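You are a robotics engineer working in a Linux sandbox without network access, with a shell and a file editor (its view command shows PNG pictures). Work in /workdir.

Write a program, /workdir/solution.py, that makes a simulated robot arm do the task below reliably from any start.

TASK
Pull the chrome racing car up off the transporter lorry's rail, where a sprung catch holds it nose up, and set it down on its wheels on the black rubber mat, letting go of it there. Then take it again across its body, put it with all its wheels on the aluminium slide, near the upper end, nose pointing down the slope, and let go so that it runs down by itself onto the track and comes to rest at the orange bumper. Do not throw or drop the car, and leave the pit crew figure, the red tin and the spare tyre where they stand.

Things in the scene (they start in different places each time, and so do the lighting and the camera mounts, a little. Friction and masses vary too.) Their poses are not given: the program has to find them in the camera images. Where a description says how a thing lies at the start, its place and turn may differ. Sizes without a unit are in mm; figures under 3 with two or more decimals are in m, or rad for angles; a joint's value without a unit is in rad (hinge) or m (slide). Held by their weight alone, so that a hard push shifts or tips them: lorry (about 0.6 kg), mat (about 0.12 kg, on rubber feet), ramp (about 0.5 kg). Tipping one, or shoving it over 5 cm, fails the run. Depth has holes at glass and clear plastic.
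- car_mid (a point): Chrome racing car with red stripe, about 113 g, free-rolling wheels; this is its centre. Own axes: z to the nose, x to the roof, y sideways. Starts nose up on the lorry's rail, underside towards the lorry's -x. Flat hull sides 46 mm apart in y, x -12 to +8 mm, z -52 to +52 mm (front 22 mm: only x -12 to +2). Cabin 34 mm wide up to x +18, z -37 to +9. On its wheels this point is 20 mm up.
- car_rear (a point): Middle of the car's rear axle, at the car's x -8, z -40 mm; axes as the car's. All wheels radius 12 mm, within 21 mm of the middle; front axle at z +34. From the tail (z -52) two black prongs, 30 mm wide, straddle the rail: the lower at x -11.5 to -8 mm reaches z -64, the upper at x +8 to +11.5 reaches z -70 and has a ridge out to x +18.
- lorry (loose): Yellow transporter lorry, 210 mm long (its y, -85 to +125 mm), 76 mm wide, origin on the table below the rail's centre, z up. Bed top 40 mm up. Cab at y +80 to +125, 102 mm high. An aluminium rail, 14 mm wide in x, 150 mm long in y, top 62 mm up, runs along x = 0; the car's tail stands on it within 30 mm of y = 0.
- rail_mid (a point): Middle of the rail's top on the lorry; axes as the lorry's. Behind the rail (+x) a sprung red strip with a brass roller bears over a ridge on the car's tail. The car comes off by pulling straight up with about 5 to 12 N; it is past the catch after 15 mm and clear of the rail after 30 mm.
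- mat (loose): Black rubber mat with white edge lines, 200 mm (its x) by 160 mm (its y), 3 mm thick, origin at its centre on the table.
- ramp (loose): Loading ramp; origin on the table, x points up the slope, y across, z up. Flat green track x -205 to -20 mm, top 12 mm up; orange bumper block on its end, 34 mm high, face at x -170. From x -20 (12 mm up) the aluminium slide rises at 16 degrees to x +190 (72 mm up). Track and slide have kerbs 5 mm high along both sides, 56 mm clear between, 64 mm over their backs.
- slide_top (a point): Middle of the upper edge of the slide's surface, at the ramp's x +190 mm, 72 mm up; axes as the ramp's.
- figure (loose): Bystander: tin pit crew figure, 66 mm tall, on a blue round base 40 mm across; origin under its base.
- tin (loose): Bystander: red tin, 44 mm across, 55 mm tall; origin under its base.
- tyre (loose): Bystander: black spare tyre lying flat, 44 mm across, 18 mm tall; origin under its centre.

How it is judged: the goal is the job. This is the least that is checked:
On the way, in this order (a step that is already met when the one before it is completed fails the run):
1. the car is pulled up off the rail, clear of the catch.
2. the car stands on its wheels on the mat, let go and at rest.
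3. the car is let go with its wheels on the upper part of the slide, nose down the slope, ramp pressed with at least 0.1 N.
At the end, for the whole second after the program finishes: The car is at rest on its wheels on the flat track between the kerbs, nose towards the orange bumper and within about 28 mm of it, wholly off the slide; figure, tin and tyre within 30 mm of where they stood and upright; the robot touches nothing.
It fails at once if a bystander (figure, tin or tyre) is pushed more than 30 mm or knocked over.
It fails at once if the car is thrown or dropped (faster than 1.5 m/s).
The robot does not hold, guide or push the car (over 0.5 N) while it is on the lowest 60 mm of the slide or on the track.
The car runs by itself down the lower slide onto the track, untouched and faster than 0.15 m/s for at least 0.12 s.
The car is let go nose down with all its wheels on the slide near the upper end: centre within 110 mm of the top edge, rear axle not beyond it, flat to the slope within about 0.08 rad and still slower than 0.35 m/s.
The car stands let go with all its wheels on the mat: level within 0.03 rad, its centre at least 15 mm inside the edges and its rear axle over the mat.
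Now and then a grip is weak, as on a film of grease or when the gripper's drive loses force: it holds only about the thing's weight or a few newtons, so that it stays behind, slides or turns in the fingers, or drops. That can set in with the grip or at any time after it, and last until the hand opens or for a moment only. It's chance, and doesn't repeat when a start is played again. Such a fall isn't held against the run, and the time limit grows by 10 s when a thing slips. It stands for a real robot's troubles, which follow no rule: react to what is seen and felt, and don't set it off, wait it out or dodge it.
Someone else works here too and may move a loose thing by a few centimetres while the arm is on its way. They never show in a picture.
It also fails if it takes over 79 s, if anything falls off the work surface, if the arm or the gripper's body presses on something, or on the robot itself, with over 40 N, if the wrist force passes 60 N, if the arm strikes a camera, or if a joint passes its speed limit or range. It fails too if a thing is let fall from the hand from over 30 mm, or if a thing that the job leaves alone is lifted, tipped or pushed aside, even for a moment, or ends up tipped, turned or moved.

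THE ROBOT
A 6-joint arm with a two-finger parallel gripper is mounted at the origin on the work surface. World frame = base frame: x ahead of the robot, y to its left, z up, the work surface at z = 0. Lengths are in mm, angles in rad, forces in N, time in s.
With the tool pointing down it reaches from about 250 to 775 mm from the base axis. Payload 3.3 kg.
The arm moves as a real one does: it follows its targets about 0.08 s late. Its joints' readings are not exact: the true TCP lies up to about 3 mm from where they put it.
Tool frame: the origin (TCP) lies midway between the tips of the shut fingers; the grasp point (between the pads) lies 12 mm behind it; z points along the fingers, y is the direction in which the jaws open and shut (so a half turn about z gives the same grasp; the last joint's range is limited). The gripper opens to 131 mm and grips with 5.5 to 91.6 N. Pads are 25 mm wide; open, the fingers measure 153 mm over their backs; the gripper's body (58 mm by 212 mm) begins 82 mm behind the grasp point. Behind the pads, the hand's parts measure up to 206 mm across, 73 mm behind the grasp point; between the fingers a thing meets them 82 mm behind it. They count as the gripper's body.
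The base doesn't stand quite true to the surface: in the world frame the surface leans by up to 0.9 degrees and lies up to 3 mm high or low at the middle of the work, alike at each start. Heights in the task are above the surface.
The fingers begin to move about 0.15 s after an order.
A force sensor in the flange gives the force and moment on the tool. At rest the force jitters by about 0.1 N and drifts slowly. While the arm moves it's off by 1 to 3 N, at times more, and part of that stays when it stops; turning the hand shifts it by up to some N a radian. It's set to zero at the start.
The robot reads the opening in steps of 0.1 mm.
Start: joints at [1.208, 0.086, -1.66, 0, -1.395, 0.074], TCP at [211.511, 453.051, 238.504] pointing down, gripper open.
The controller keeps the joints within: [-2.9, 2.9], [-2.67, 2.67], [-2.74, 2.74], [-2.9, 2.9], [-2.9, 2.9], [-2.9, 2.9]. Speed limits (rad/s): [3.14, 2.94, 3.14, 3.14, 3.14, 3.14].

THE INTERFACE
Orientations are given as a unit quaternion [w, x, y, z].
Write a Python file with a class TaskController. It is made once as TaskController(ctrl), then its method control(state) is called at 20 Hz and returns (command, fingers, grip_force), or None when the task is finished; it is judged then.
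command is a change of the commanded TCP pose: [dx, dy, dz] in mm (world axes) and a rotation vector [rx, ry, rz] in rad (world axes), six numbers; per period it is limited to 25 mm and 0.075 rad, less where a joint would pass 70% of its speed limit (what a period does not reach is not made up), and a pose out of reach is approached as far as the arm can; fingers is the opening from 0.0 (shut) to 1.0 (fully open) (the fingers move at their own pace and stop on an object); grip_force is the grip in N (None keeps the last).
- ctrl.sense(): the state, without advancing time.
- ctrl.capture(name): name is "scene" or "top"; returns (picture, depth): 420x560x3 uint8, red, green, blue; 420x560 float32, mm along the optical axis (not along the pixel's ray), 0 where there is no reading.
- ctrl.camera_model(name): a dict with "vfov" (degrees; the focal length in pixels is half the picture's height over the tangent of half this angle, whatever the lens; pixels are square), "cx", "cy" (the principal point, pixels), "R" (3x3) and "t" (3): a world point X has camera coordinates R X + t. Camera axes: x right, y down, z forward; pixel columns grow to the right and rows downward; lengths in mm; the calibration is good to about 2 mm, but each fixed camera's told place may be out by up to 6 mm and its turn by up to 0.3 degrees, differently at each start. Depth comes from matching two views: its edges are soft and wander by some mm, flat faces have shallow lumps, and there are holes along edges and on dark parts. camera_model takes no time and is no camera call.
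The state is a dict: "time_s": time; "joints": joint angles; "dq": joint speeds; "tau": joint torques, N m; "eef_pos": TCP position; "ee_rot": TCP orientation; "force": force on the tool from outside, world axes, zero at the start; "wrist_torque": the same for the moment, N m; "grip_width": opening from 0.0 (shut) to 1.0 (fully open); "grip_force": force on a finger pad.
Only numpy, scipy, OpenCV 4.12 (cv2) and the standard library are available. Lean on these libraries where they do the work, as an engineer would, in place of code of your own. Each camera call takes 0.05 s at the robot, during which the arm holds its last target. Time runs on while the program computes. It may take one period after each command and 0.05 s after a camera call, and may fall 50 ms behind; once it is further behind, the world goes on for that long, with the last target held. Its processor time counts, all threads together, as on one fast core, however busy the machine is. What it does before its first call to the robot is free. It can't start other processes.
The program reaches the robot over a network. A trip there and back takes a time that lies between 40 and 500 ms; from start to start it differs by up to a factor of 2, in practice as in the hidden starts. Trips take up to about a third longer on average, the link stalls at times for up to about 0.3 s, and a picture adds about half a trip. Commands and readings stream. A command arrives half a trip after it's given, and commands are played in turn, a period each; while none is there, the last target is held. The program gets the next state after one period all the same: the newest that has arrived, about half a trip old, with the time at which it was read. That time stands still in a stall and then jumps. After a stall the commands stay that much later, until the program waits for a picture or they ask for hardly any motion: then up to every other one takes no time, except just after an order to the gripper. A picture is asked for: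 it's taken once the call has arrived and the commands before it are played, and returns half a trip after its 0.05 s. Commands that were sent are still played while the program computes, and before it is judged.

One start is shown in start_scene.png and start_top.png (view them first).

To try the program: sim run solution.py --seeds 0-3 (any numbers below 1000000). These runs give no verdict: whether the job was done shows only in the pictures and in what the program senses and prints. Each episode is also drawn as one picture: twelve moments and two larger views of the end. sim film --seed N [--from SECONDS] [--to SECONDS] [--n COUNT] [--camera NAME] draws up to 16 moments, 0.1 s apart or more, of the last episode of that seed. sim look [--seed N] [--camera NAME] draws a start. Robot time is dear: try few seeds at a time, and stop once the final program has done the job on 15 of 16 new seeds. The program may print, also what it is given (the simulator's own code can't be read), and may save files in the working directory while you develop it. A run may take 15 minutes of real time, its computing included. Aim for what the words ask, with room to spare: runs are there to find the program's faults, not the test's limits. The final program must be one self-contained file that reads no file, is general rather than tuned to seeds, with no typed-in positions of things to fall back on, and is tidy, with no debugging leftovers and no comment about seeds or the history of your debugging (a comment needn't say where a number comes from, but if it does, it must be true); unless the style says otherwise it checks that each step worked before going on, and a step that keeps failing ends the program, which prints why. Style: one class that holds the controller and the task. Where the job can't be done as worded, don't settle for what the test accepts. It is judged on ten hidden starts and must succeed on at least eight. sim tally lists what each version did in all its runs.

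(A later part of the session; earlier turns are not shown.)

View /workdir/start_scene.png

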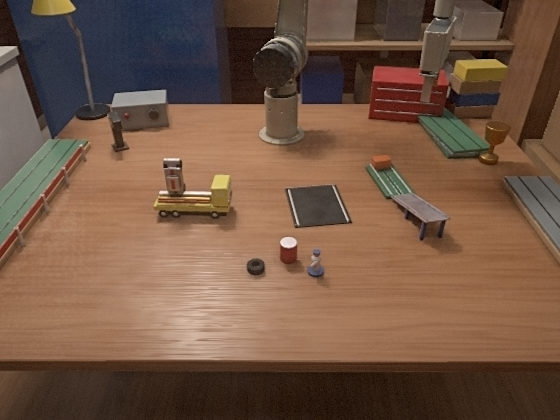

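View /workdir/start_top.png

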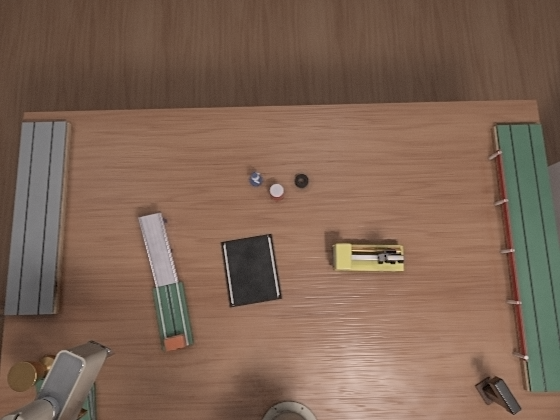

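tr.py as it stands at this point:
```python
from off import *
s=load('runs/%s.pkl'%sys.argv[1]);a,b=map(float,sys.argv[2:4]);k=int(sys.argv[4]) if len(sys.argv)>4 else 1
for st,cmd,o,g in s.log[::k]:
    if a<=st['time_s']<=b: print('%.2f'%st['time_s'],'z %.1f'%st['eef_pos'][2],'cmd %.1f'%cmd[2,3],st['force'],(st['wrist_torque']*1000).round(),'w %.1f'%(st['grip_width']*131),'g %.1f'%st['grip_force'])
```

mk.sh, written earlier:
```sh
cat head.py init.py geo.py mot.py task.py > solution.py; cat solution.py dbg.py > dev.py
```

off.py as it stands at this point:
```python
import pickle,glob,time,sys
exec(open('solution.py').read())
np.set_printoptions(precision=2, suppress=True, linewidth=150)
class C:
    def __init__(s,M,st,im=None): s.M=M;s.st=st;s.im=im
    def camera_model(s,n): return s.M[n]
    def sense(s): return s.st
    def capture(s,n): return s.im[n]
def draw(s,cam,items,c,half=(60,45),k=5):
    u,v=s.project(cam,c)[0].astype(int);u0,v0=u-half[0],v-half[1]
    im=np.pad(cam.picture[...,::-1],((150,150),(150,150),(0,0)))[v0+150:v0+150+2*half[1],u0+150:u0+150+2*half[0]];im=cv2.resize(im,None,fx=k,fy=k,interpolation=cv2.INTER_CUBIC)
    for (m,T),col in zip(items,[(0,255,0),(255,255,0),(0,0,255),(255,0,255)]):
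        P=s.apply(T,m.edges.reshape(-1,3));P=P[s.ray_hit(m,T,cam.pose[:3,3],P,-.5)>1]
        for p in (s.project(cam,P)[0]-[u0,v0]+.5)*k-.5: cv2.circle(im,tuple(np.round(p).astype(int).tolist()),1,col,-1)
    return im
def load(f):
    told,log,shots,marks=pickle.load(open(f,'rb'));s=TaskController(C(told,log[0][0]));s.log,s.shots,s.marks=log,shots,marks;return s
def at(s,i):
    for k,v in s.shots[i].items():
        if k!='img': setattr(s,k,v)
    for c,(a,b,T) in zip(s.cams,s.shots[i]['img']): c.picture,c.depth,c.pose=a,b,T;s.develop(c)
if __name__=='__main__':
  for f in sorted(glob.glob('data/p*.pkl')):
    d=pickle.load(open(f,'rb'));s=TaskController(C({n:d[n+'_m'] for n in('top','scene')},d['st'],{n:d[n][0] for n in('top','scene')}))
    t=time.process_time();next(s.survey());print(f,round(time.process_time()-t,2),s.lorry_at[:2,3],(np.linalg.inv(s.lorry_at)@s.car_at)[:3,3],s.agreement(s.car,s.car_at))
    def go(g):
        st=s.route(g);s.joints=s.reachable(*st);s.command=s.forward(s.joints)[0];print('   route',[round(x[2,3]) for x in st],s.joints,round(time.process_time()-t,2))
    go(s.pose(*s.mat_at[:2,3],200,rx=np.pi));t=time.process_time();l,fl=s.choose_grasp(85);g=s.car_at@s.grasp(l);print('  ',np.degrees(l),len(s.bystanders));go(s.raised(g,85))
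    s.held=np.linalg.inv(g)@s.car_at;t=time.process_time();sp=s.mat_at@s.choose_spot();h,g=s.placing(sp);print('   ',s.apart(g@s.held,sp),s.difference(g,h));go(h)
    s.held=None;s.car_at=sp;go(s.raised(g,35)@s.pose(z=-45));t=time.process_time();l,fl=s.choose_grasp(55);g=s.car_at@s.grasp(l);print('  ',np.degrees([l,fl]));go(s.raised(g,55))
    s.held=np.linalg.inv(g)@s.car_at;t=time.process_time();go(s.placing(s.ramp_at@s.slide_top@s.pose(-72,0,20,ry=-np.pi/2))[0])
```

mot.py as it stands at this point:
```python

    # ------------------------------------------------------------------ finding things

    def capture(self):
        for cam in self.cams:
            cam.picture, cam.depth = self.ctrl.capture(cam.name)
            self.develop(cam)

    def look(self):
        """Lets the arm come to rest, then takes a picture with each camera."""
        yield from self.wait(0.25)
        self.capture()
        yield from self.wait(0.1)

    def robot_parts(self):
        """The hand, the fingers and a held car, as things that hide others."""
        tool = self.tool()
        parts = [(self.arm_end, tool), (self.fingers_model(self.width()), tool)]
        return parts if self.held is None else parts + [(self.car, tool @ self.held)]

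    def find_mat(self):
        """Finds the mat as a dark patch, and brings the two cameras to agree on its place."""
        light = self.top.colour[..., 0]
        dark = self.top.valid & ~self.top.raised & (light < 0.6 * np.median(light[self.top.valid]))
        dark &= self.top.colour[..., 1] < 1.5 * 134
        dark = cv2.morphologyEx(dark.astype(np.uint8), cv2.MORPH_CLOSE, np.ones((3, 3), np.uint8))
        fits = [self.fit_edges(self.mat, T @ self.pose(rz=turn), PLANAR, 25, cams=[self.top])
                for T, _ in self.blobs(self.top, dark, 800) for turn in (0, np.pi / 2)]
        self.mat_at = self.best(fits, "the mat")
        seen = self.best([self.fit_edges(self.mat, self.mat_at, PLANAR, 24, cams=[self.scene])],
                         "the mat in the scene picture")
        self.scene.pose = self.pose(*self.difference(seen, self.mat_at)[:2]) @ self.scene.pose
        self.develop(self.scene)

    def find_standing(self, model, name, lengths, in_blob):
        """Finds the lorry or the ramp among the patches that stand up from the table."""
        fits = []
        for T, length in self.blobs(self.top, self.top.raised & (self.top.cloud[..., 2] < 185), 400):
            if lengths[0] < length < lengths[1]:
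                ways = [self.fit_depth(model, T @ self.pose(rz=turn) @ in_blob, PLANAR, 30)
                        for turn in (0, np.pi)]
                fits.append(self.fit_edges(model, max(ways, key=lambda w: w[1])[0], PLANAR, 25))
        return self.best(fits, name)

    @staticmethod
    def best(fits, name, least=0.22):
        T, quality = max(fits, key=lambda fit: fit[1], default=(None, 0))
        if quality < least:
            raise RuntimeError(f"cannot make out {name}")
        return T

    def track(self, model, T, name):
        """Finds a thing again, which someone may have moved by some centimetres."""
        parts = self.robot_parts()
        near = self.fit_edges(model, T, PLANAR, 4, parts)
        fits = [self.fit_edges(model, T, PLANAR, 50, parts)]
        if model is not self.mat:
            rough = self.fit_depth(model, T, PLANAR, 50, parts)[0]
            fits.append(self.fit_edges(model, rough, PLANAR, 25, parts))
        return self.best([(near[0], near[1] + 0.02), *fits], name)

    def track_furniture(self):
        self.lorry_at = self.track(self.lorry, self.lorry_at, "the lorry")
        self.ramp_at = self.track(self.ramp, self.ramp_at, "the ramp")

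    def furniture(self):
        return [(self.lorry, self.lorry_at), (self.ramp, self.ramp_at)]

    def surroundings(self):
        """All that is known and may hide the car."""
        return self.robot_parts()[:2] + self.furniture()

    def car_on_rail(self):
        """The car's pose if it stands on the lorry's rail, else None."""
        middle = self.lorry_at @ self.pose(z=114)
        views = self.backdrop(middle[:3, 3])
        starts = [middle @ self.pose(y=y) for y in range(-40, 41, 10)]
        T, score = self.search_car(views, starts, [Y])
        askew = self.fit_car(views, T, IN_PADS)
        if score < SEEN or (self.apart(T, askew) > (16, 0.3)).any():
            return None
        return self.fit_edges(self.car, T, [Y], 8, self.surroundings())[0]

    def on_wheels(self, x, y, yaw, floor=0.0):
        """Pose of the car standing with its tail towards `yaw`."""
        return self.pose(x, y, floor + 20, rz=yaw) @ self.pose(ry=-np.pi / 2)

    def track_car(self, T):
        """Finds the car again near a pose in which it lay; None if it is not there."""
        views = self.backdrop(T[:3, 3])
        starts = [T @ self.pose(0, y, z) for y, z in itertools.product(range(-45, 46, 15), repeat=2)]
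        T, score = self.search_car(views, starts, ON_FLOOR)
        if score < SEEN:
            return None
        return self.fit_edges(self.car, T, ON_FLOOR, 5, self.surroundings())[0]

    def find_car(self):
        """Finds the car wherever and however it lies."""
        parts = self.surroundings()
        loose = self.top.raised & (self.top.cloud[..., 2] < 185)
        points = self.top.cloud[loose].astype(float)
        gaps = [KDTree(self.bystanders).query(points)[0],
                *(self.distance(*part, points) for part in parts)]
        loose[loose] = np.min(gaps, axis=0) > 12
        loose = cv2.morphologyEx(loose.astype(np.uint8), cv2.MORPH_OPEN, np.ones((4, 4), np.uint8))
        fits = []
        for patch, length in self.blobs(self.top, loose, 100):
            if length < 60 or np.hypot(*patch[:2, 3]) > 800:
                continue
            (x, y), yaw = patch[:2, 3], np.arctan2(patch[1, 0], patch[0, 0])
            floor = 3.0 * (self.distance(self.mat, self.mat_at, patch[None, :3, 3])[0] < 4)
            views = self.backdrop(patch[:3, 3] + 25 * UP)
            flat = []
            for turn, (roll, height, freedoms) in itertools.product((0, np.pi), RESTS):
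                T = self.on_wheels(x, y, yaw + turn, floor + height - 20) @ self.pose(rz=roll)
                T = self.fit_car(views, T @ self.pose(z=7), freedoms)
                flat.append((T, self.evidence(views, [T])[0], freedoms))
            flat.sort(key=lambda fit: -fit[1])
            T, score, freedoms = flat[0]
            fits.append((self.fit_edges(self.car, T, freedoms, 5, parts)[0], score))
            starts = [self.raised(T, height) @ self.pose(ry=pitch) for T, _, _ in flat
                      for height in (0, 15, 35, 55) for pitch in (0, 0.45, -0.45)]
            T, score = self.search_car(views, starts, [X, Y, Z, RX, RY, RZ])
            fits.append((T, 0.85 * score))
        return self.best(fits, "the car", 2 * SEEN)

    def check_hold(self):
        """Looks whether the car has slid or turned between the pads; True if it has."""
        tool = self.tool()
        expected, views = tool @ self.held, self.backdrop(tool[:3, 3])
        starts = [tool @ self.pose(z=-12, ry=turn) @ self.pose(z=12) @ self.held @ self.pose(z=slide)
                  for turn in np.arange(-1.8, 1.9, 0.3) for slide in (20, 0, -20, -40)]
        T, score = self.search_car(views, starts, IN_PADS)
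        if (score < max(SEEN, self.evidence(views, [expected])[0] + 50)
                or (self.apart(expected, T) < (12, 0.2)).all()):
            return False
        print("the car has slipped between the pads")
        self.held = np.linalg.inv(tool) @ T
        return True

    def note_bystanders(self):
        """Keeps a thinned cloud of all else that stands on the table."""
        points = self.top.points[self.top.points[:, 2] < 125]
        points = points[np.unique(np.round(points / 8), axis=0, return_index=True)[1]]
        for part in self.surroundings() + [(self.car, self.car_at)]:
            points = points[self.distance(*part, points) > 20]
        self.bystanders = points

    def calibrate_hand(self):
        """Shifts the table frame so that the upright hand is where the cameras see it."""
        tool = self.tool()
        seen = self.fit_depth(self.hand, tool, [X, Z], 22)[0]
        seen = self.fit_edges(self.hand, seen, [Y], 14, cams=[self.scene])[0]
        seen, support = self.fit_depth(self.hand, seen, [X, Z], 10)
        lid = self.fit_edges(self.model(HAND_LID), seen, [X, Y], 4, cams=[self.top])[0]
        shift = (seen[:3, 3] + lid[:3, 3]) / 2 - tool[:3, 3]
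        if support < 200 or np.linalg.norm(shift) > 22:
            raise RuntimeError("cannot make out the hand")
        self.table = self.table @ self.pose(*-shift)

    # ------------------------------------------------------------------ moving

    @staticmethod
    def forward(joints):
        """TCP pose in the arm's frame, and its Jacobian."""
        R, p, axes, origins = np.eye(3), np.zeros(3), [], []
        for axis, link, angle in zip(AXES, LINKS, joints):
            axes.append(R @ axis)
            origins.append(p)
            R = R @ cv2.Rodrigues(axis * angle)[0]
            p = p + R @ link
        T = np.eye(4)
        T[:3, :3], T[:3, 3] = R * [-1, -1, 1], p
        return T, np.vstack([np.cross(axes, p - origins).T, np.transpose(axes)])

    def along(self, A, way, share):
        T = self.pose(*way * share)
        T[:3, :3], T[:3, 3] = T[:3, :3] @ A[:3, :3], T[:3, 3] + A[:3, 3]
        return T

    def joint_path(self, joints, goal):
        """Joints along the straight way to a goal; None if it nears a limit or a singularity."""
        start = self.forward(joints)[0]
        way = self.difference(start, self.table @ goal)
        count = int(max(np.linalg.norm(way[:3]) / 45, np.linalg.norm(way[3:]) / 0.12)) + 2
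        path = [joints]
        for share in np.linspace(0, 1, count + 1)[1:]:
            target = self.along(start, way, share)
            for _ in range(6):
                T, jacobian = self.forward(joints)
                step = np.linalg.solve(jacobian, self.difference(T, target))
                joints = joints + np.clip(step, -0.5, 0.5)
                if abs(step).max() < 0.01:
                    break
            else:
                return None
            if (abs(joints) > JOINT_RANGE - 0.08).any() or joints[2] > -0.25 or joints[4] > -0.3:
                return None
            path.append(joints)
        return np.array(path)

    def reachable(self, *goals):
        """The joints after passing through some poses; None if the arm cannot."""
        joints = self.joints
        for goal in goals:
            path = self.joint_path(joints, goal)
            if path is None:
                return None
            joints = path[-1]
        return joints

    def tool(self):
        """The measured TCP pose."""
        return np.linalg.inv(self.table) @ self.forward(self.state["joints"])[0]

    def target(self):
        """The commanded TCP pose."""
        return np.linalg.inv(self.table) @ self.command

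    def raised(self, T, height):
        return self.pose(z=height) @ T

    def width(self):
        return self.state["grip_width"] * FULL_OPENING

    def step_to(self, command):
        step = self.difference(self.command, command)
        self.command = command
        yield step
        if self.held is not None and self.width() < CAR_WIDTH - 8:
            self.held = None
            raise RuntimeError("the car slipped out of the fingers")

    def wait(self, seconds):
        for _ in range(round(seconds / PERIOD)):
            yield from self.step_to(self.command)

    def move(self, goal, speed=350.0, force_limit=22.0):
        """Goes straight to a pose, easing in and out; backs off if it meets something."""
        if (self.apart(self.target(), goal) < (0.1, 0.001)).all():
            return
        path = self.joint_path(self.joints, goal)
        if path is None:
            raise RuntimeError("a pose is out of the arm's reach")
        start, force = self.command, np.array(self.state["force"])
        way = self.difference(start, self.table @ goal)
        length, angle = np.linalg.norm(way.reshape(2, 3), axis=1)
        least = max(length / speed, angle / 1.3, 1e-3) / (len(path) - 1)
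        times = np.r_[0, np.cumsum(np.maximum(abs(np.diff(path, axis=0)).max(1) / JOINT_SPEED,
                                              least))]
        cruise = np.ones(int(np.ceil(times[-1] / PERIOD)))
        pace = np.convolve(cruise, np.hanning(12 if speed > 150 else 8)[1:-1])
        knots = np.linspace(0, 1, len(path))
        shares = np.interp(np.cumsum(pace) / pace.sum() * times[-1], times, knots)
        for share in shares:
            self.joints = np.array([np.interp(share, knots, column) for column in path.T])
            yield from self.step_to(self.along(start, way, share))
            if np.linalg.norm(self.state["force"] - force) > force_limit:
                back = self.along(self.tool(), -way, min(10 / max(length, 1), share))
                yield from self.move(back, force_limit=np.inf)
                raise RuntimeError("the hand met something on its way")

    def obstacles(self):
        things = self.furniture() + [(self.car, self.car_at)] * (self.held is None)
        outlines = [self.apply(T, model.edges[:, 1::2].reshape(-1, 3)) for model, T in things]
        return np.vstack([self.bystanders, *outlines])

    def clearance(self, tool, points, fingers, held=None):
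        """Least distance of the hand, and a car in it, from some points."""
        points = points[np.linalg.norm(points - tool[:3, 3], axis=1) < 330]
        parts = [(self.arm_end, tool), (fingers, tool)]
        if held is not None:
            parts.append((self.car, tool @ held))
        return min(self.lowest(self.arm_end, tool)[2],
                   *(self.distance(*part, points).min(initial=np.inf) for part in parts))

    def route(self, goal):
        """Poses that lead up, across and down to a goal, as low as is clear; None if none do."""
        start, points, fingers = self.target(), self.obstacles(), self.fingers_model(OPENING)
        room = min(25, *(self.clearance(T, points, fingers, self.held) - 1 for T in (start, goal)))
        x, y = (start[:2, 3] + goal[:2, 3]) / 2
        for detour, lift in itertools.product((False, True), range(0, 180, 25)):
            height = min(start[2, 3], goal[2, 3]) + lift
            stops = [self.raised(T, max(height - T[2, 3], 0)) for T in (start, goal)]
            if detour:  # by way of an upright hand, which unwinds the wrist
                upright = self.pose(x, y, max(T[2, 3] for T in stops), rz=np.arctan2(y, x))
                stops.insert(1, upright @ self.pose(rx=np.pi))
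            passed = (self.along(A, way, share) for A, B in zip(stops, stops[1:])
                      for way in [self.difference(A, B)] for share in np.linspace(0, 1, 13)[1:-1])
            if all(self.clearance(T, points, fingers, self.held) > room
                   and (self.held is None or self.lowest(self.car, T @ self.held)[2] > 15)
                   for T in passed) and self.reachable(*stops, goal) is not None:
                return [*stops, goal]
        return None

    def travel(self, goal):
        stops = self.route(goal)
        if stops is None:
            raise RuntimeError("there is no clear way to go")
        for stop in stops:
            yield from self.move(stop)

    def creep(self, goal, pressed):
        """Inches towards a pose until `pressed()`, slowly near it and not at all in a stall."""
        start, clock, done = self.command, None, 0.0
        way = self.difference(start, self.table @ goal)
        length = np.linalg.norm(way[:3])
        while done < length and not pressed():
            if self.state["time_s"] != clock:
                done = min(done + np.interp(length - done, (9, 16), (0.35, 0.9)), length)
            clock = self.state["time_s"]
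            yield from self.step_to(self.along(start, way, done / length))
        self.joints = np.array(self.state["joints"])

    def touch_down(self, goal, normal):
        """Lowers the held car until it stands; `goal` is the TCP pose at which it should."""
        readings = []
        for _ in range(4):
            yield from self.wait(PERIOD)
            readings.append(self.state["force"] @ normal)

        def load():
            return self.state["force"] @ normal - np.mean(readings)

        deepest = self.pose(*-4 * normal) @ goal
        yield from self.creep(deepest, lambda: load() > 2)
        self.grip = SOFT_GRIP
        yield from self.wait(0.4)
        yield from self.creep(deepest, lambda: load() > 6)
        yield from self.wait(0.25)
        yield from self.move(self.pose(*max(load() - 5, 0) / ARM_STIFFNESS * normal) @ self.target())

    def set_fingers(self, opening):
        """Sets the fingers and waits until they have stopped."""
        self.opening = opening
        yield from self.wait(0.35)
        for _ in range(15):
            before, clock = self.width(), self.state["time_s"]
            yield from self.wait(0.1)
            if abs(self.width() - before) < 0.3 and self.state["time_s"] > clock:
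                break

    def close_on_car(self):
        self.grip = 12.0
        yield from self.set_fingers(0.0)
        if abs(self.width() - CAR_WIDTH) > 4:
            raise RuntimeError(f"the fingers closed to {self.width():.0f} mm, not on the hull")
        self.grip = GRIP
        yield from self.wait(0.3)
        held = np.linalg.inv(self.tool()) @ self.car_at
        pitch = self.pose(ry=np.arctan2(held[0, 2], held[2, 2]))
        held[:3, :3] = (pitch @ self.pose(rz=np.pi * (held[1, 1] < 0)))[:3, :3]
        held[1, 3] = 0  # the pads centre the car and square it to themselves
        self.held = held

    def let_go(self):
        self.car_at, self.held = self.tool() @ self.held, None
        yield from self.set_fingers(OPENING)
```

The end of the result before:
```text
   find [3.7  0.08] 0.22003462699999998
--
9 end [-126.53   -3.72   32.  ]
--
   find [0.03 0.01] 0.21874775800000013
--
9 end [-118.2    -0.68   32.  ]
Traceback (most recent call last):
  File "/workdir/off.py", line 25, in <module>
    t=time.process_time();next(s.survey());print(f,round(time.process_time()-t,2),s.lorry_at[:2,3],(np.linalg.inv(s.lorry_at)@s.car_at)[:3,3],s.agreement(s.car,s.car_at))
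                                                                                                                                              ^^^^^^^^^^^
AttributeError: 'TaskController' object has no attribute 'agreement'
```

```bash
cd /workdir; export OMP_NUM_THREADS=1 OPENBLAS_NUM_THREADS=1; sed -i 's/,s.agreement(s.car,s.car_at))/)/' off.py; python3 off.py
```

```text
data/p0_864.pkl 0.33 [ 579.22 -350.14] [ -0.    -6.74 114.  ]
   route [230, 200, 200] [ 0.24  0.13 -1.68  0.01 -1.33  0.24] 0.35
   25.0 152
   route [210, 210, 185] [-0.41  1.03 -0.51 -0.2  -1.99 -0.49] 0.79
    [0. 0.] [ 0.  0. 25.  0.  0.  0.]
   route [185, 147, 47] [-0.47  0.41 -2.23  1.63 -1.04 -2.58] 0.46
   route [47, 76, 76] [-0.57  0.3  -2.28  1.51 -1.09 -2.51] 0.47
   [90.  0.]
   route [76, 70, 70] [ 0.21  0.3  -1.77  0.01 -1.07 -0.57] 0.05
   route [95, 95, 89] [ 0.69  0.31 -1.78 -0.26 -0.88  0.97] 0.03
data/p1_863.pkl 0.31 [565.68 299.66] [ -0.     2.07 114.  ]
   route [227, 200, 200] [ 0.09  0.31 -1.47  0.01 -1.36  0.09] 0.33
   35.0 146
   route [211, 211, 186] [ 0.38  1.02 -0.52  0.36 -2.11  0.63] 0.04
    [0. 0.] [ 0.  0. 25.  0.  0.  0.]
   route [186, 45, 45] [ 0.37  0.33 -2.34 -1.82 -0.74  2.57] 0.08
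   route [45, 81, 81] [ 0.47  0.2  -2.39 -1.64 -0.78  2.45] 0.09
   [90.  0.]
   route [81, 70, 70] [ 0.09  0.42 -1.61  0.01 -1.11  0.65] 0.04
   route [95, 95, 89] [-0.26  0.32 -1.74  0.04 -0.81 -0.11] 0.02
data/p2_866.pkl 0.28 [511.86 216.99] [ -0.   18.1 114. ]
   route [224, 200, 200] [ 0.    0.28 -1.5   0.01 -1.37 -0.  ] 0.3
   35.0 150
   route [211, 211, 186] [ 0.31  0.76 -0.95  0.31 -1.97  0.54] 0.04
    [0. 0.] [ 0.  0. 25.  0.  0.  0.]
   route [186, 45, 45] [-0.51  0.31 -2.15  1.5  -0.8  -2.26] 0.07
   route [45, 81, 81] [-0.58  0.18 -2.2   1.38 -0.85 -2.16] 0.08
   [90.  0.]
   route [81, 70, 70] [ 0.01  0.4  -1.64  0.01 -1.11 -0.54] 0.04
   route [95, 95, 89] [-0.45  0.39 -1.62  0.19 -0.9  -0.64] 0.02
data/p3_867.pkl 0.32 [ 552.57 -243.68] [ -0.    15.45 114.  ]
   route [234, 200, 200] [ 0.13  0.04 -1.8   0.01 -1.31  0.13] 0.34
   35.0 138
   route [211, 211, 186] [-0.21  0.88 -0.85 -0.23 -1.98 -0.43] 0.04
    [0. 0.] [ 0.  0. 25.  0.  0.  0.]
   route [186, 170, 45] [-0.53  0.19 -2.37  1.48 -0.88 -2.4 ] 0.07
   route [45, 81, 81] [-0.63  0.03 -2.41  1.32 -0.95 -2.27] 0.08
   [90.  0.]
   route [81, 70, 70] [ 0.14  0.18 -1.94  0.01 -1.02 -0.53] 0.04
   route [95, 95, 89] [ 0.72  0.24 -1.88 -0.25 -0.83  0.91] 0.02
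data/p4_1471.pkl 0.31 [543.42 221.23] [  0.    23.83 114.  ]
   route [232, 200, 200] [ 0.1   0.12 -1.71  0.01 -1.32  0.1 ] 0.32
   35.0 167
   route [211, 211, 186] [ 0.32  0.88 -0.77  0.31 -2.03  0.54] 0.03
    [0. 0.] [ 0.  0. 25.  0.  0.  0.]
   route [186, 70, 45] [-0.51  0.22 -2.3   1.5  -0.85 -2.35] 0.08
   route [45, 81, 81] [-0.6   0.08 -2.35  1.35 -0.92 -2.23] 0.09
   [90.  0.]
   route [81, 70, 70] [ 0.1   0.25 -1.85  0.01 -1.05 -0.53] 0.04
   route [95, 95, 89] [-0.37  0.4  -1.63  0.09 -0.84 -0.29] 0.02
data/p5_1474.pkl 0.31 [ 456.76 -353.15] [ -0.     6.57 114.  ]
   route [234, 200, 200] [ 0.09  0.33 -1.46  0.01 -1.36  0.09] 0.32
   35.0 157
   route [211, 211, 186] [-0.46  0.81 -0.95 -0.22 -1.95 -0.4 ] 0.04
    [0. 0.] [ 0.  0. 25.  0.  0.  0.]
   route [186, 170, 45] [-0.4   0.36 -2.11  1.53 -0.79 -2.27] 0.07
   route [45, 81, 81] [-0.47  0.23 -2.16  1.41 -0.84 -2.17] 0.08
   [90.  0.]
   route [81, 70, 70] [ 0.1   0.44 -1.6   0.01 -1.1  -0.54] 0.05
   route [120, 120, 89] [ 0.54  0.3  -1.8  -0.24 -0.84  0.86] 0.02
```

```bash
cd /workdir; python3 - <<'E'
s=open('mot.py').read()
a=s.index("    def route");b=s.index("    def travel")
s=s[:a]+'''    def route(self, goal):
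        """Poses that lead up, across and down to a goal, as low as is clear; None if none do."""
        start, points, fingers = self.target(), self.obstacles(), self.fingers_model(OPENING)
        room = min(25, *(self.clearance(T, points, fingers, self.held) - 1 for T in (start, goal)))

        def clear(A, B):
            way = self.difference(A, B)
            return all(self.clearance(T, points, fingers, self.held) > room
                       and (self.held is None or self.lowest(self.car, T @ self.held)[2] > 15)
                       for T in (self.along(A, way, share) for share in np.arange(1, 14) / 14))

        x, y = (start[:2, 3] + goal[:2, 3]) / 2
        for detour in (False, True):
            for height in min(start[2, 3], goal[2, 3]) + np.arange(0, 230, 25):
                stops = [self.raised(T, max(height - T[2, 3], 0)) for T in (start, goal)]
                if detour:  # by way of an upright hand, which unwinds the wrist
                    upright = self.pose(x, y, max(T[2, 3] for T in stops), rz=np.arctan2(y, x))
                    stops.insert(1, upright @ self.pose(rx=np.pi))
                if all(clear(A, B) for A, B in zip(stops, stops[1:])):
                    if self.reachable(*stops, goal) is not None:
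                        return [*stops, goal]
                    break
        return None

'''+s[b:]
open('mot.py','w').write(s)
s=open('dbg.py').read()
s+='''    def take_car(s):
        a=s.is_on_rail();n=len(s.log);yield from Base.take_car(s)
        if a:
            m=[x[2] for x in s.marks if x[1]=='close'][-1];F=np.array([l[0]['force'][2] for l in s.log[m:m+50]])
            s.say('pull peak %.1f'%(F[:4].mean()-F.min()),'lorry shift',s.difference(s.lorry_at,Base.track(s,s.lorry,s.lorry_at,'l'))[[0,1,5]])
'''
open('dbg.py','w').write(s)
E
sh mk.sh; sim run dev.py --seeds 2-5
```

```text
seed 2: ran (40.96 s, 0.81 s of it while the program computed)
  peaks (forces smoothed over 0.04 s; joint_speed as a share of its limit): {'wrist_N': 8.47, 'joint_speed': 0.54}; upsets: ['mat was moved 19 mm at 12.5 s']
  printed:
    tag 623810
    3.3 calib [-2.62 -0.49 -1.41] table z at 500 4.1
    3.3 grasp [35.  0.]
    9.1 closed 45.7 [0.27 0.33 0.68] q [ 0.38  1.05 -0.67  0.33 -1.95  0.58]
    11.4 pull peak 5.2 lorry shift [-0.05 -0.3   0.01]
    14.4 track the mat [17.  -8.8  0. ]
    19.5 touched gap -0.5 cmd -2.1 [-1.32 -0.88  7.7 ] q [ 0.33  0.43 -2.29 -1.9  -0.75  2.66]
    20.1 let go, load was [-1.66 -0.83  6.96]
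    21.5 car (array([ 0.  ,  5.46, -2.25]), np.float64(0.008))
    21.5 grasp [90.  0.]
    23.9 car (array([ 0.  , -0.34, -0.32]), np.float64(0.002))
    26.3 closed 45.7 [0.47 0.59 0.1 ] q [ 0.07  0.54 -1.59  0.01 -1.02  0.64]
    34.3 touched gap 0.1 cmd -0.9 [-2.87  0.8   8.65] q [-0.26  0.36 -1.74  0.05 -0.76 -0.11]
    35.6 let go, load was [-3.16  0.53  7.73]
    39.6 car (array([0.  , 6.18, 2.42]), np.float64(0.006))
    done: the car stands 1 mm from the bumper
seed 3: ran (44.69 s, 1.33 s of it while the program computed)
  peaks (forces smoothed over 0.04 s; joint_speed as a share of its limit): {'wrist_N': 13.56, 'joint_speed': 0.55}; upsets: ['mat was moved 25 mm at 1.5 s']
  printed:
    tag 610373
    2.9 calib [ 0.34  1.21 -1.64] table z at 500 3.0
    2.9 grasp [25.  0.]
    9.3 closed 45.7 [-0.19  1.01  0.73] q [-0.41  1.04 -0.68 -0.19 -1.82 -0.46]
    11.6 pull peak 4.7 lorry shift [1.   0.04 0.01]
    15.2 track the mat [-13.41  14.89   0.  ]
    21.4 track the mat [ 0.36  6.29 -0.  ]
    24.6 touched gap 2.3 cmd 2.0 [-2.81 -1.84 13.62] q [ 0.82  0.58 -2.24 -1.38 -1.17  2.79]
    25.3 let go, load was [-2.75 -2.3  12.91]
    26.7 car (array([ 0.  ,  2.73, -2.29]), np.float64(0.017))
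    26.7 grasp [90.  0.]
    28.9 car (array([ 0.  ,  0.39, -0.23]), np.float64(0.003))
    31.2 closed 45.7 [-0.17  0.63  0.2 ] q [ 0.24  0.33 -1.89  0.01 -0.93  1.02]
    38.5 touched gap 0.3 cmd -0.1 [-4.43 -1.4  12.57] q [ 0.68  0.35 -1.79 -0.27 -0.82  0.98]
    39.8 let go, load was [-0.31  0.41  0.04]
    43.3 car (array([ 0.  , -4.54,  2.15]), np.float64(-0.002))
    done: the car stands 1 mm from the bumper
seed 4: ran (39.46 s, 0.82 s of it while the program computed)
  peaks (forces smoothed over 0.04 s; joint_speed as a share of its limit): {'wrist_N': 10.03, 'joint_speed': 0.55}
  printed:
    tag 646804
    3.1 calib [ 3.08 -1.8   0.45] table z at 500 1.9
    3.1 grasp [35.  0.]
    8.9 closed 45.7 [0.24 0.47 1.28] q [ 0.32  0.94 -0.85  0.29 -1.89  0.5 ]
    11.2 pull peak 3.9 lorry shift [ 0.59 -0.71  0.01]
    18.1 touched gap 3.2 cmd 2.5 [-2.22  1.87 10.99] q [-0.52  0.3  -2.29  1.55 -0.85 -2.44]
    18.8 let go, load was [-2.16  1.9   9.89]
    20.3 car (array([ 0.  ,  1.45, -1.28]), np.float64(0.001))
    20.3 grasp [90.  0.]
    22.6 car (array([0.  , 0.21, 0.52]), np.float64(0.009))
    24.9 closed 45.7 [-0.52 -1.2   0.38] q [ 0.1   0.34 -1.87  0.01 -0.93 -0.53]
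    32.8 touched gap 0.8 cmd -0.2 [-3.1   0.59  8.34] q [-0.37  0.45 -1.62  0.1  -0.81 -0.32]
    34.2 let go, load was [-2.92  0.55  6.83]
    38.1 car (array([-0.  , -3.25,  2.57]), np.float64(-0.029))
    done: the car stands 0 mm from the bumper
seed 5: ran (40.57 s, 0.71 s of it while the program computed)
  peaks (forces smoothed over 0.04 s; joint_speed as a share of its limit): {'wrist_N': 10.37, 'joint_speed': 0.54}
  printed:
    tag 624690
    3.4 calib [ 0.3  -0.73  4.15] table z at 500 4.5
    3.4 grasp [35.  0.]
    9.5 closed 45.7 [ 0.05 -0.69  1.11] q [-0.46  0.87 -1.03 -0.21 -1.82 -0.36]
    11.8 pull peak 4.6 lorry shift [1.09 0.9  0.01]
    18.8 touched gap 1.0 cmd -0.4 [-0.54  0.06  7.54] q [-0.4   0.42 -2.1   1.57 -0.79 -2.34]
    19.5 let go, load was [-0.98  0.13  5.82]
    20.9 car (array([ 0.  ,  0.27, -5.15]), np.float64(0.001))
    20.9 grasp [90.  0.]
    23.3 car (array([ 0.  ,  0.7 , -0.21]), np.float64(0.002))
    25.6 closed 45.7 [0.22 0.37 1.3 ] q [ 0.1   0.52 -1.61  0.01 -1.01 -0.54]
    29.4 track the ramp [-2.95  0.55  0.  ]
    33.9 touched gap -0.8 cmd -1.3 [-3.16 -0.04 11.45] q [ 0.53  0.34 -1.8  -0.25 -0.8   0.87]
    35.3 let go, load was [-2.98  0.14 10.23]
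    39.2 car (array([ 0.  , -1.13,  2.68]), np.float64(-0.065))
    done: the car stands 0 mm from the bumper
seed 2 drawn, picture: /workdir/pics/film_13_2.png
seed 3 drawn, picture: /workdir/pics/film_13_3.png
seed 4 drawn, picture: /workdir/pics/film_13_4.png
seed 5 drawn, picture: /workdir/pics/film_13_5.png
4 run
```

```bash
cd /workdir; export OMP_NUM_THREADS=1 OPENBLAS_NUM_THREADS=1; cat > lat.py <<'E'
from off import *
R=[]
for tag in sys.argv[1:]:
  s=load('runs/%s.pkl'%tag);r=[]
  for i in range(2,len(s.shots)):
    at(s,i)
    if s.held is None: continue
    tool=s.tool();T=tool@s.held;P=s.surroundings();V=s.backdrop(T[:3,3]);rel=lambda A:(np.linalg.inv(T)@A)[:3,3]
    D=s.fit_car(V,T,[X,Y,Z]);E=s.fit_edges(s.car,T,[X,Y,Z],5,P)[0];E1=s.fit_edges(s.car,T,[Y],6,P)[0]
    h=s.fit_edges(s.hand,s.fit_depth(s.hand,tool,[X,Z],10)[0],[Y],6,cams=[s.scene])[0]
    ramp=np.linalg.norm(s.apply(np.linalg.inv(s.ramp_at),T[:3,3])[1:2])<10
    print(tag,i,'ramp' if ramp else '    ','depth',rel(D),'edge',rel(E),'edgeY %.1f'%rel(E1)[1],'hand',T[:3,:3].T@(h-tool)[:3,3])
    if ramp and i==len(s.shots)-2: R.append(np.hstack([draw(s,c,[(s.car,T),(s.ramp,s.ramp_at)],T[:3,3],(30,25),8) for c in s.cams]))
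if len(R)%2: R.append(R[0]*0)
cv2.imwrite('pics/z.png',np.vstack([np.hstack(R[i:i+2]) for i in range(0,len(R),2)]))
E
python3 lat.py 623810 610373 646804 624690; python3 tr.py 610373 36.8 39.8
```

View /workdir/pics/z.png

```text
623810 3      depth [-3.85 -0.34 -2.04] edge [-3.75  1.25  0.  ] edgeY 0.3 hand [-2.81 -0.   -0.07]
623810 4      depth [-1.22  4.09 -1.17] edge [-0.    6.   -1.25] edgeY 6.0 hand [ 0.73  4.5  -0.08]
623810 5      depth [0.26 4.43 0.59] edge [ 0.    5.4  -1.25] edgeY 6.0 hand [ 0.14  5.   -0.22]
623810 8 ramp depth [ 0.64  1.09 -1.91] edge [1.5  4.75 0.  ] edgeY 4.5 hand [-1.78 -0.4   0.31]
623810 9 ramp depth [-0.51  1.35  2.43] edge [-1.25  3.5  -0.  ] edgeY 3.3 hand [-1.42  0.    0.18]
610373 3      depth [-0.15  1.42 -1.52] edge [-1.25  0.    0.  ] edgeY 0.3 hand [-0.    0.3  -0.65]
610373 4      depth [-1.21  0.86 -1.84] edge [-2.5  -1.25 -2.5 ] edgeY -3.0 hand [-0.41 -8.   -1.11]
610373 5      depth [-1.84  3.51 -2.4 ] edge [-2.8  3.2 -2.5] edgeY 3.0 hand [0.9  4.5  4.32]
610373 8 ramp depth [1.38 0.43 4.13] edge [ 1.85 -1.25  1.25] edgeY -1.0 hand [-2.18 -1.5   0.39]
610373 9 ramp depth [0.01 0.33 4.03] edge [2.5  2.5  1.25] edgeY 3.0 hand [-2.03 -1.5   2.6 ]
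646804 3      depth [-3.1   0.77 -2.73] edge [-2.5   1.25  1.25] edgeY 0.9 hand [-0.78  4.   -2.77]
646804 4      depth [-2.32  1.51 -1.46] edge [-1.25  0.   -1.25] edgeY -0.0 hand [-2.38  6.   -3.21]
646804 7 ramp depth [-1.18  0.29  1.54] edge [1.55 2.5  2.2 ] edgeY 1.5 hand [-3.09 -1.1   0.06]
646804 8 ramp depth [-2.   -2.26  0.31] edge [ 8.05  6.35 -0.6 ] edgeY 1.5 hand [-2.09  2.5  -0.17]
624690 3      depth [ 0.52 -2.26 -0.51] edge [ 0.  -2.9  2.5] edgeY -3.0 hand [ 0.43 -1.5   2.49]
624690 4      depth [ 0.18  0.77 -3.95] edge [ 0. -0. -5.] edgeY 0.3 hand [ 0.37  3.   -4.79]
624690 7 ramp depth [2.65 0.91 0.17] edge [1.25 2.5  1.25] edgeY 2.2 hand [-0.15  3.    1.89]
624690 8 ramp depth [1.38 1.5  0.02] edge [0.6  5.3  1.25] edgeY 5.3 hand [-0.17  2.    2.52]
36.83 z 72.3 cmd 70.5 [-0.11 -1.37 -0.73] [ 18. 398.  -9.] w 45.7 g 44.9
36.88 z 71.9 cmd 70.2 [-0.09 -1.38 -0.68] [ 43. 417.   1.] w 45.7 g 44.9
36.92 z 71.6 cmd 69.9 [-0.18 -1.23 -0.61] [ 38. 405.  -8.] w 45.7 g 44.9
36.98 z 71.2 cmd 69.5 [ 0.2  -1.35 -0.65] [ 38. 408.  -3.] w 45.7 g 44.9
37.02 z 70.9 cmd 69.2 [-0.02 -1.05 -0.69] [ 41. 410.   6.] w 45.7 g 44.9
37.08 z 70.5 cmd 68.8 [ 0.28 -1.18 -0.82] [ 44. 401.  -4.] w 45.7 g 44.9
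37.12 z 70.2 cmd 68.5 [ 0.48 -1.04 -0.66] [ 36. 396.  -2.] w 45.7 g 44.9
37.17 z 69.8 cmd 68.2 [ 0.41 -0.9  -0.67] [ 40. 408.  -9.] w 45.7 g 44.9
37.23 z 69.5 cmd 67.8 [ 0.13 -0.89 -0.98] [ 36. 392.  -5.] w 45.7 g 44.9
37.27 z 69.2 cmd 67.5 [ 0.12 -1.06 -0.41] [ 43. 391.   3.] w 45.7 g 44.9
37.32 z 69.0 cmd 67.5 [-1.84 -0.9   6.72] [-65. 478. -42.] w 45.7 g 44.9
37.38 z 69.0 cmd 67.5 [-3.31 -1.79 10.14] [-197.  522. -107.] w 45.7 g 44.9
37.42 z 69.0 cmd 67.5 [-2.6  -2.69  7.51] [-377.  498.   20.] w 45.9 g 8.0
37.48 z 68.9 cmd 67.5 [-3.89 -2.2  12.16] [-249.  565.  -37.] w 45.9 g 8.0
37.52 z 68.9 cmd 67.5 [-3.89 -1.96 11.91] [-262.  571.  -41.] w 45.9 g 8.0
37.58 z 68.9 cmd 67.5 [-3.97 -2.09 11.94] [-258.  570.  -35.] w 45.9 g 8.0
37.62 z 68.9 cmd 67.5 [-4.03 -2.04 11.78] [-254.  583.  -24.] w 45.9 g 8.0
37.67 z 68.9 cmd 67.5 [-3.98 -2.03 11.75] [-249.  573.  -38.] w 45.9 g 8.0
37.73 z 68.9 cmd 67.5 [-4.26 -1.95 11.91] [-267.  575.  -41.] w 45.9 g 8.0
37.77 z 68.8 cmd 67.5 [-3.91 -2.12 11.7 ] [-252.  565.  -43.] w 45.9 g 8.0
37.83 z 68.9 cmd 67.5 [-3.93 -1.83 11.84] [-257.  582.  -38.] w 45.9 g 8.0
37.88 z 68.9 cmd 67.5 [-4.   -2.3  12.07] [-256.  579.  -40.] w 45.9 g 8.0
37.92 z 68.8 cmd 67.5 [-3.94 -2.08 11.95] [-257.  575.  -52.] w 45.9 g 8.0
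37.98 z 68.9 cmd 67.5 [-4.1  -1.92 11.58] [-261.  588.  -41.] w 45.9 g 8.0
38.02 z 68.9 cmd 67.5 [-4.11 -2.11 12.06] [-259.  570.  -36.] w 45.9 g 8.0
38.07 z 68.9 cmd 67.6 [-3.75 -2.37 11.87] [-249.  571.  -26.] w 45.9 g 8.0
38.12 z 68.9 cmd 67.7 [-3.82 -2.02 11.86] [-263.  575.  -30.] w 45.9 g 8.0
38.17 z 68.8 cmd 67.9 [-3.99 -2.04 11.88] [-254.  572.  -48.] w 45.9 g 8.0
38.23 z 68.9 cmd 68.0 [-4.04 -2.08 12.05] [-269.  574.  -29.] w 45.9 g 8.0
38.27 z 68.9 cmd 68.1 [-4.14 -2.32 11.62] [-267.  573.  -33.] w 45.9 g 8.0
38.33 z 68.9 cmd 68.2 [-4.04 -2.14 11.6 ] [-253.  568.  -30.] w 45.9 g 8.0
38.38 z 68.8 cmd 68.3 [-4.04 -2.24 11.88] [-256.  582.  -38.] w 45.9 g 8.0
38.42 z 68.9 cmd 68.3 [-4.05 -2.18 12.01] [-259.  589.  -42.] w 45.9 g 8.0
38.47 z 68.9 cmd 68.3 [-4.04 -2.16 11.86] [-265.  562.  -30.] w 45.9 g 8.0
38.52 z 68.9 cmd 68.3 [-3.85 -2.2  12.01] [-267.  578.  -47.] w 45.9 g 8.0
38.57 z 68.9 cmd 68.3 [-4.   -2.18 11.79] [-260.  551.  -26.] w 45.9 g 8.0
38.62 z 68.9 cmd 68.3 [-4.22 -2.03 12.  ] [-267.  569.  -35.] w 45.9 g 8.0
38.67 z 68.8 cmd 68.3 [-4.19 -2.03 12.  ] [-274.  573.  -27.] w 45.9 g 8.0
38.72 z 68.9 cmd 68.3 [-4.24 -2.04 11.96] [-263.  565.  -37.] w 45.9 g 8.0
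39.06 z 68.7 cmd 68.3 [-0.08 -0.92  0.24] [ 98. 404.   2.] w 45.9 g 8.0
39.11 z 68.7 cmd 68.3 [-0.42 -0.66  0.39] [ 95. 406.   6.] w 45.9 g 8.0
39.23 z 68.7 cmd 68.3 [ 0.02 -0.84  0.2 ] [113. 405.  -8.] w 45.9 g 8.0
39.27 z 68.7 cmd 68.3 [-0.35 -0.65  0.23] [108. 392.  -1.] w 45.9 g 8.0
39.33 z 68.7 cmd 68.3 [-0.08 -0.69  0.42] [100. 394.   2.] w 45.9 g 8.0
39.38 z 68.7 cmd 68.3 [-0.25 -0.78  0.41] [110. 390.  -2.] w 45.9 g 8.0
39.42 z 68.7 cmd 68.3 [-0.16 -0.98  0.23] [ 43. 348.  -7.] w 49.7 g 0.0
39.47 z 68.7 cmd 68.3 [-0.03 -1.12  0.18] [ 16. 356.  -8.] w 58.6 g 0.0
39.52 z 68.7 cmd 68.3 [-0.12 -1.07  0.45] [ 33. 358. -15.] w 66.7 g 0.0
39.58 z 68.7 cmd 68.3 [-0.04 -1.13  0.41] [ 35. 359. -22.] w 68.8 g 0.0
39.62 z 68.7 cmd 68.3 [-0.   -1.03  0.59] [ 35. 354. -11.] w 69.5 g 0.0
39.67 z 68.7 cmd 68.3 [-0.   -1.06  0.26] [ 12. 355.  -7.] w 69.8 g 0.0
39.73 z 68.7 cmd 68.3 [-0.08 -1.21  0.44] [ 32. 349. -16.] w 70.0 g 0.0
39.77 z 68.6 cmd 68.3 [ 0.07 -1.38  0.43] [ 31. 351. -21.] w 70.0 g 0.0
```

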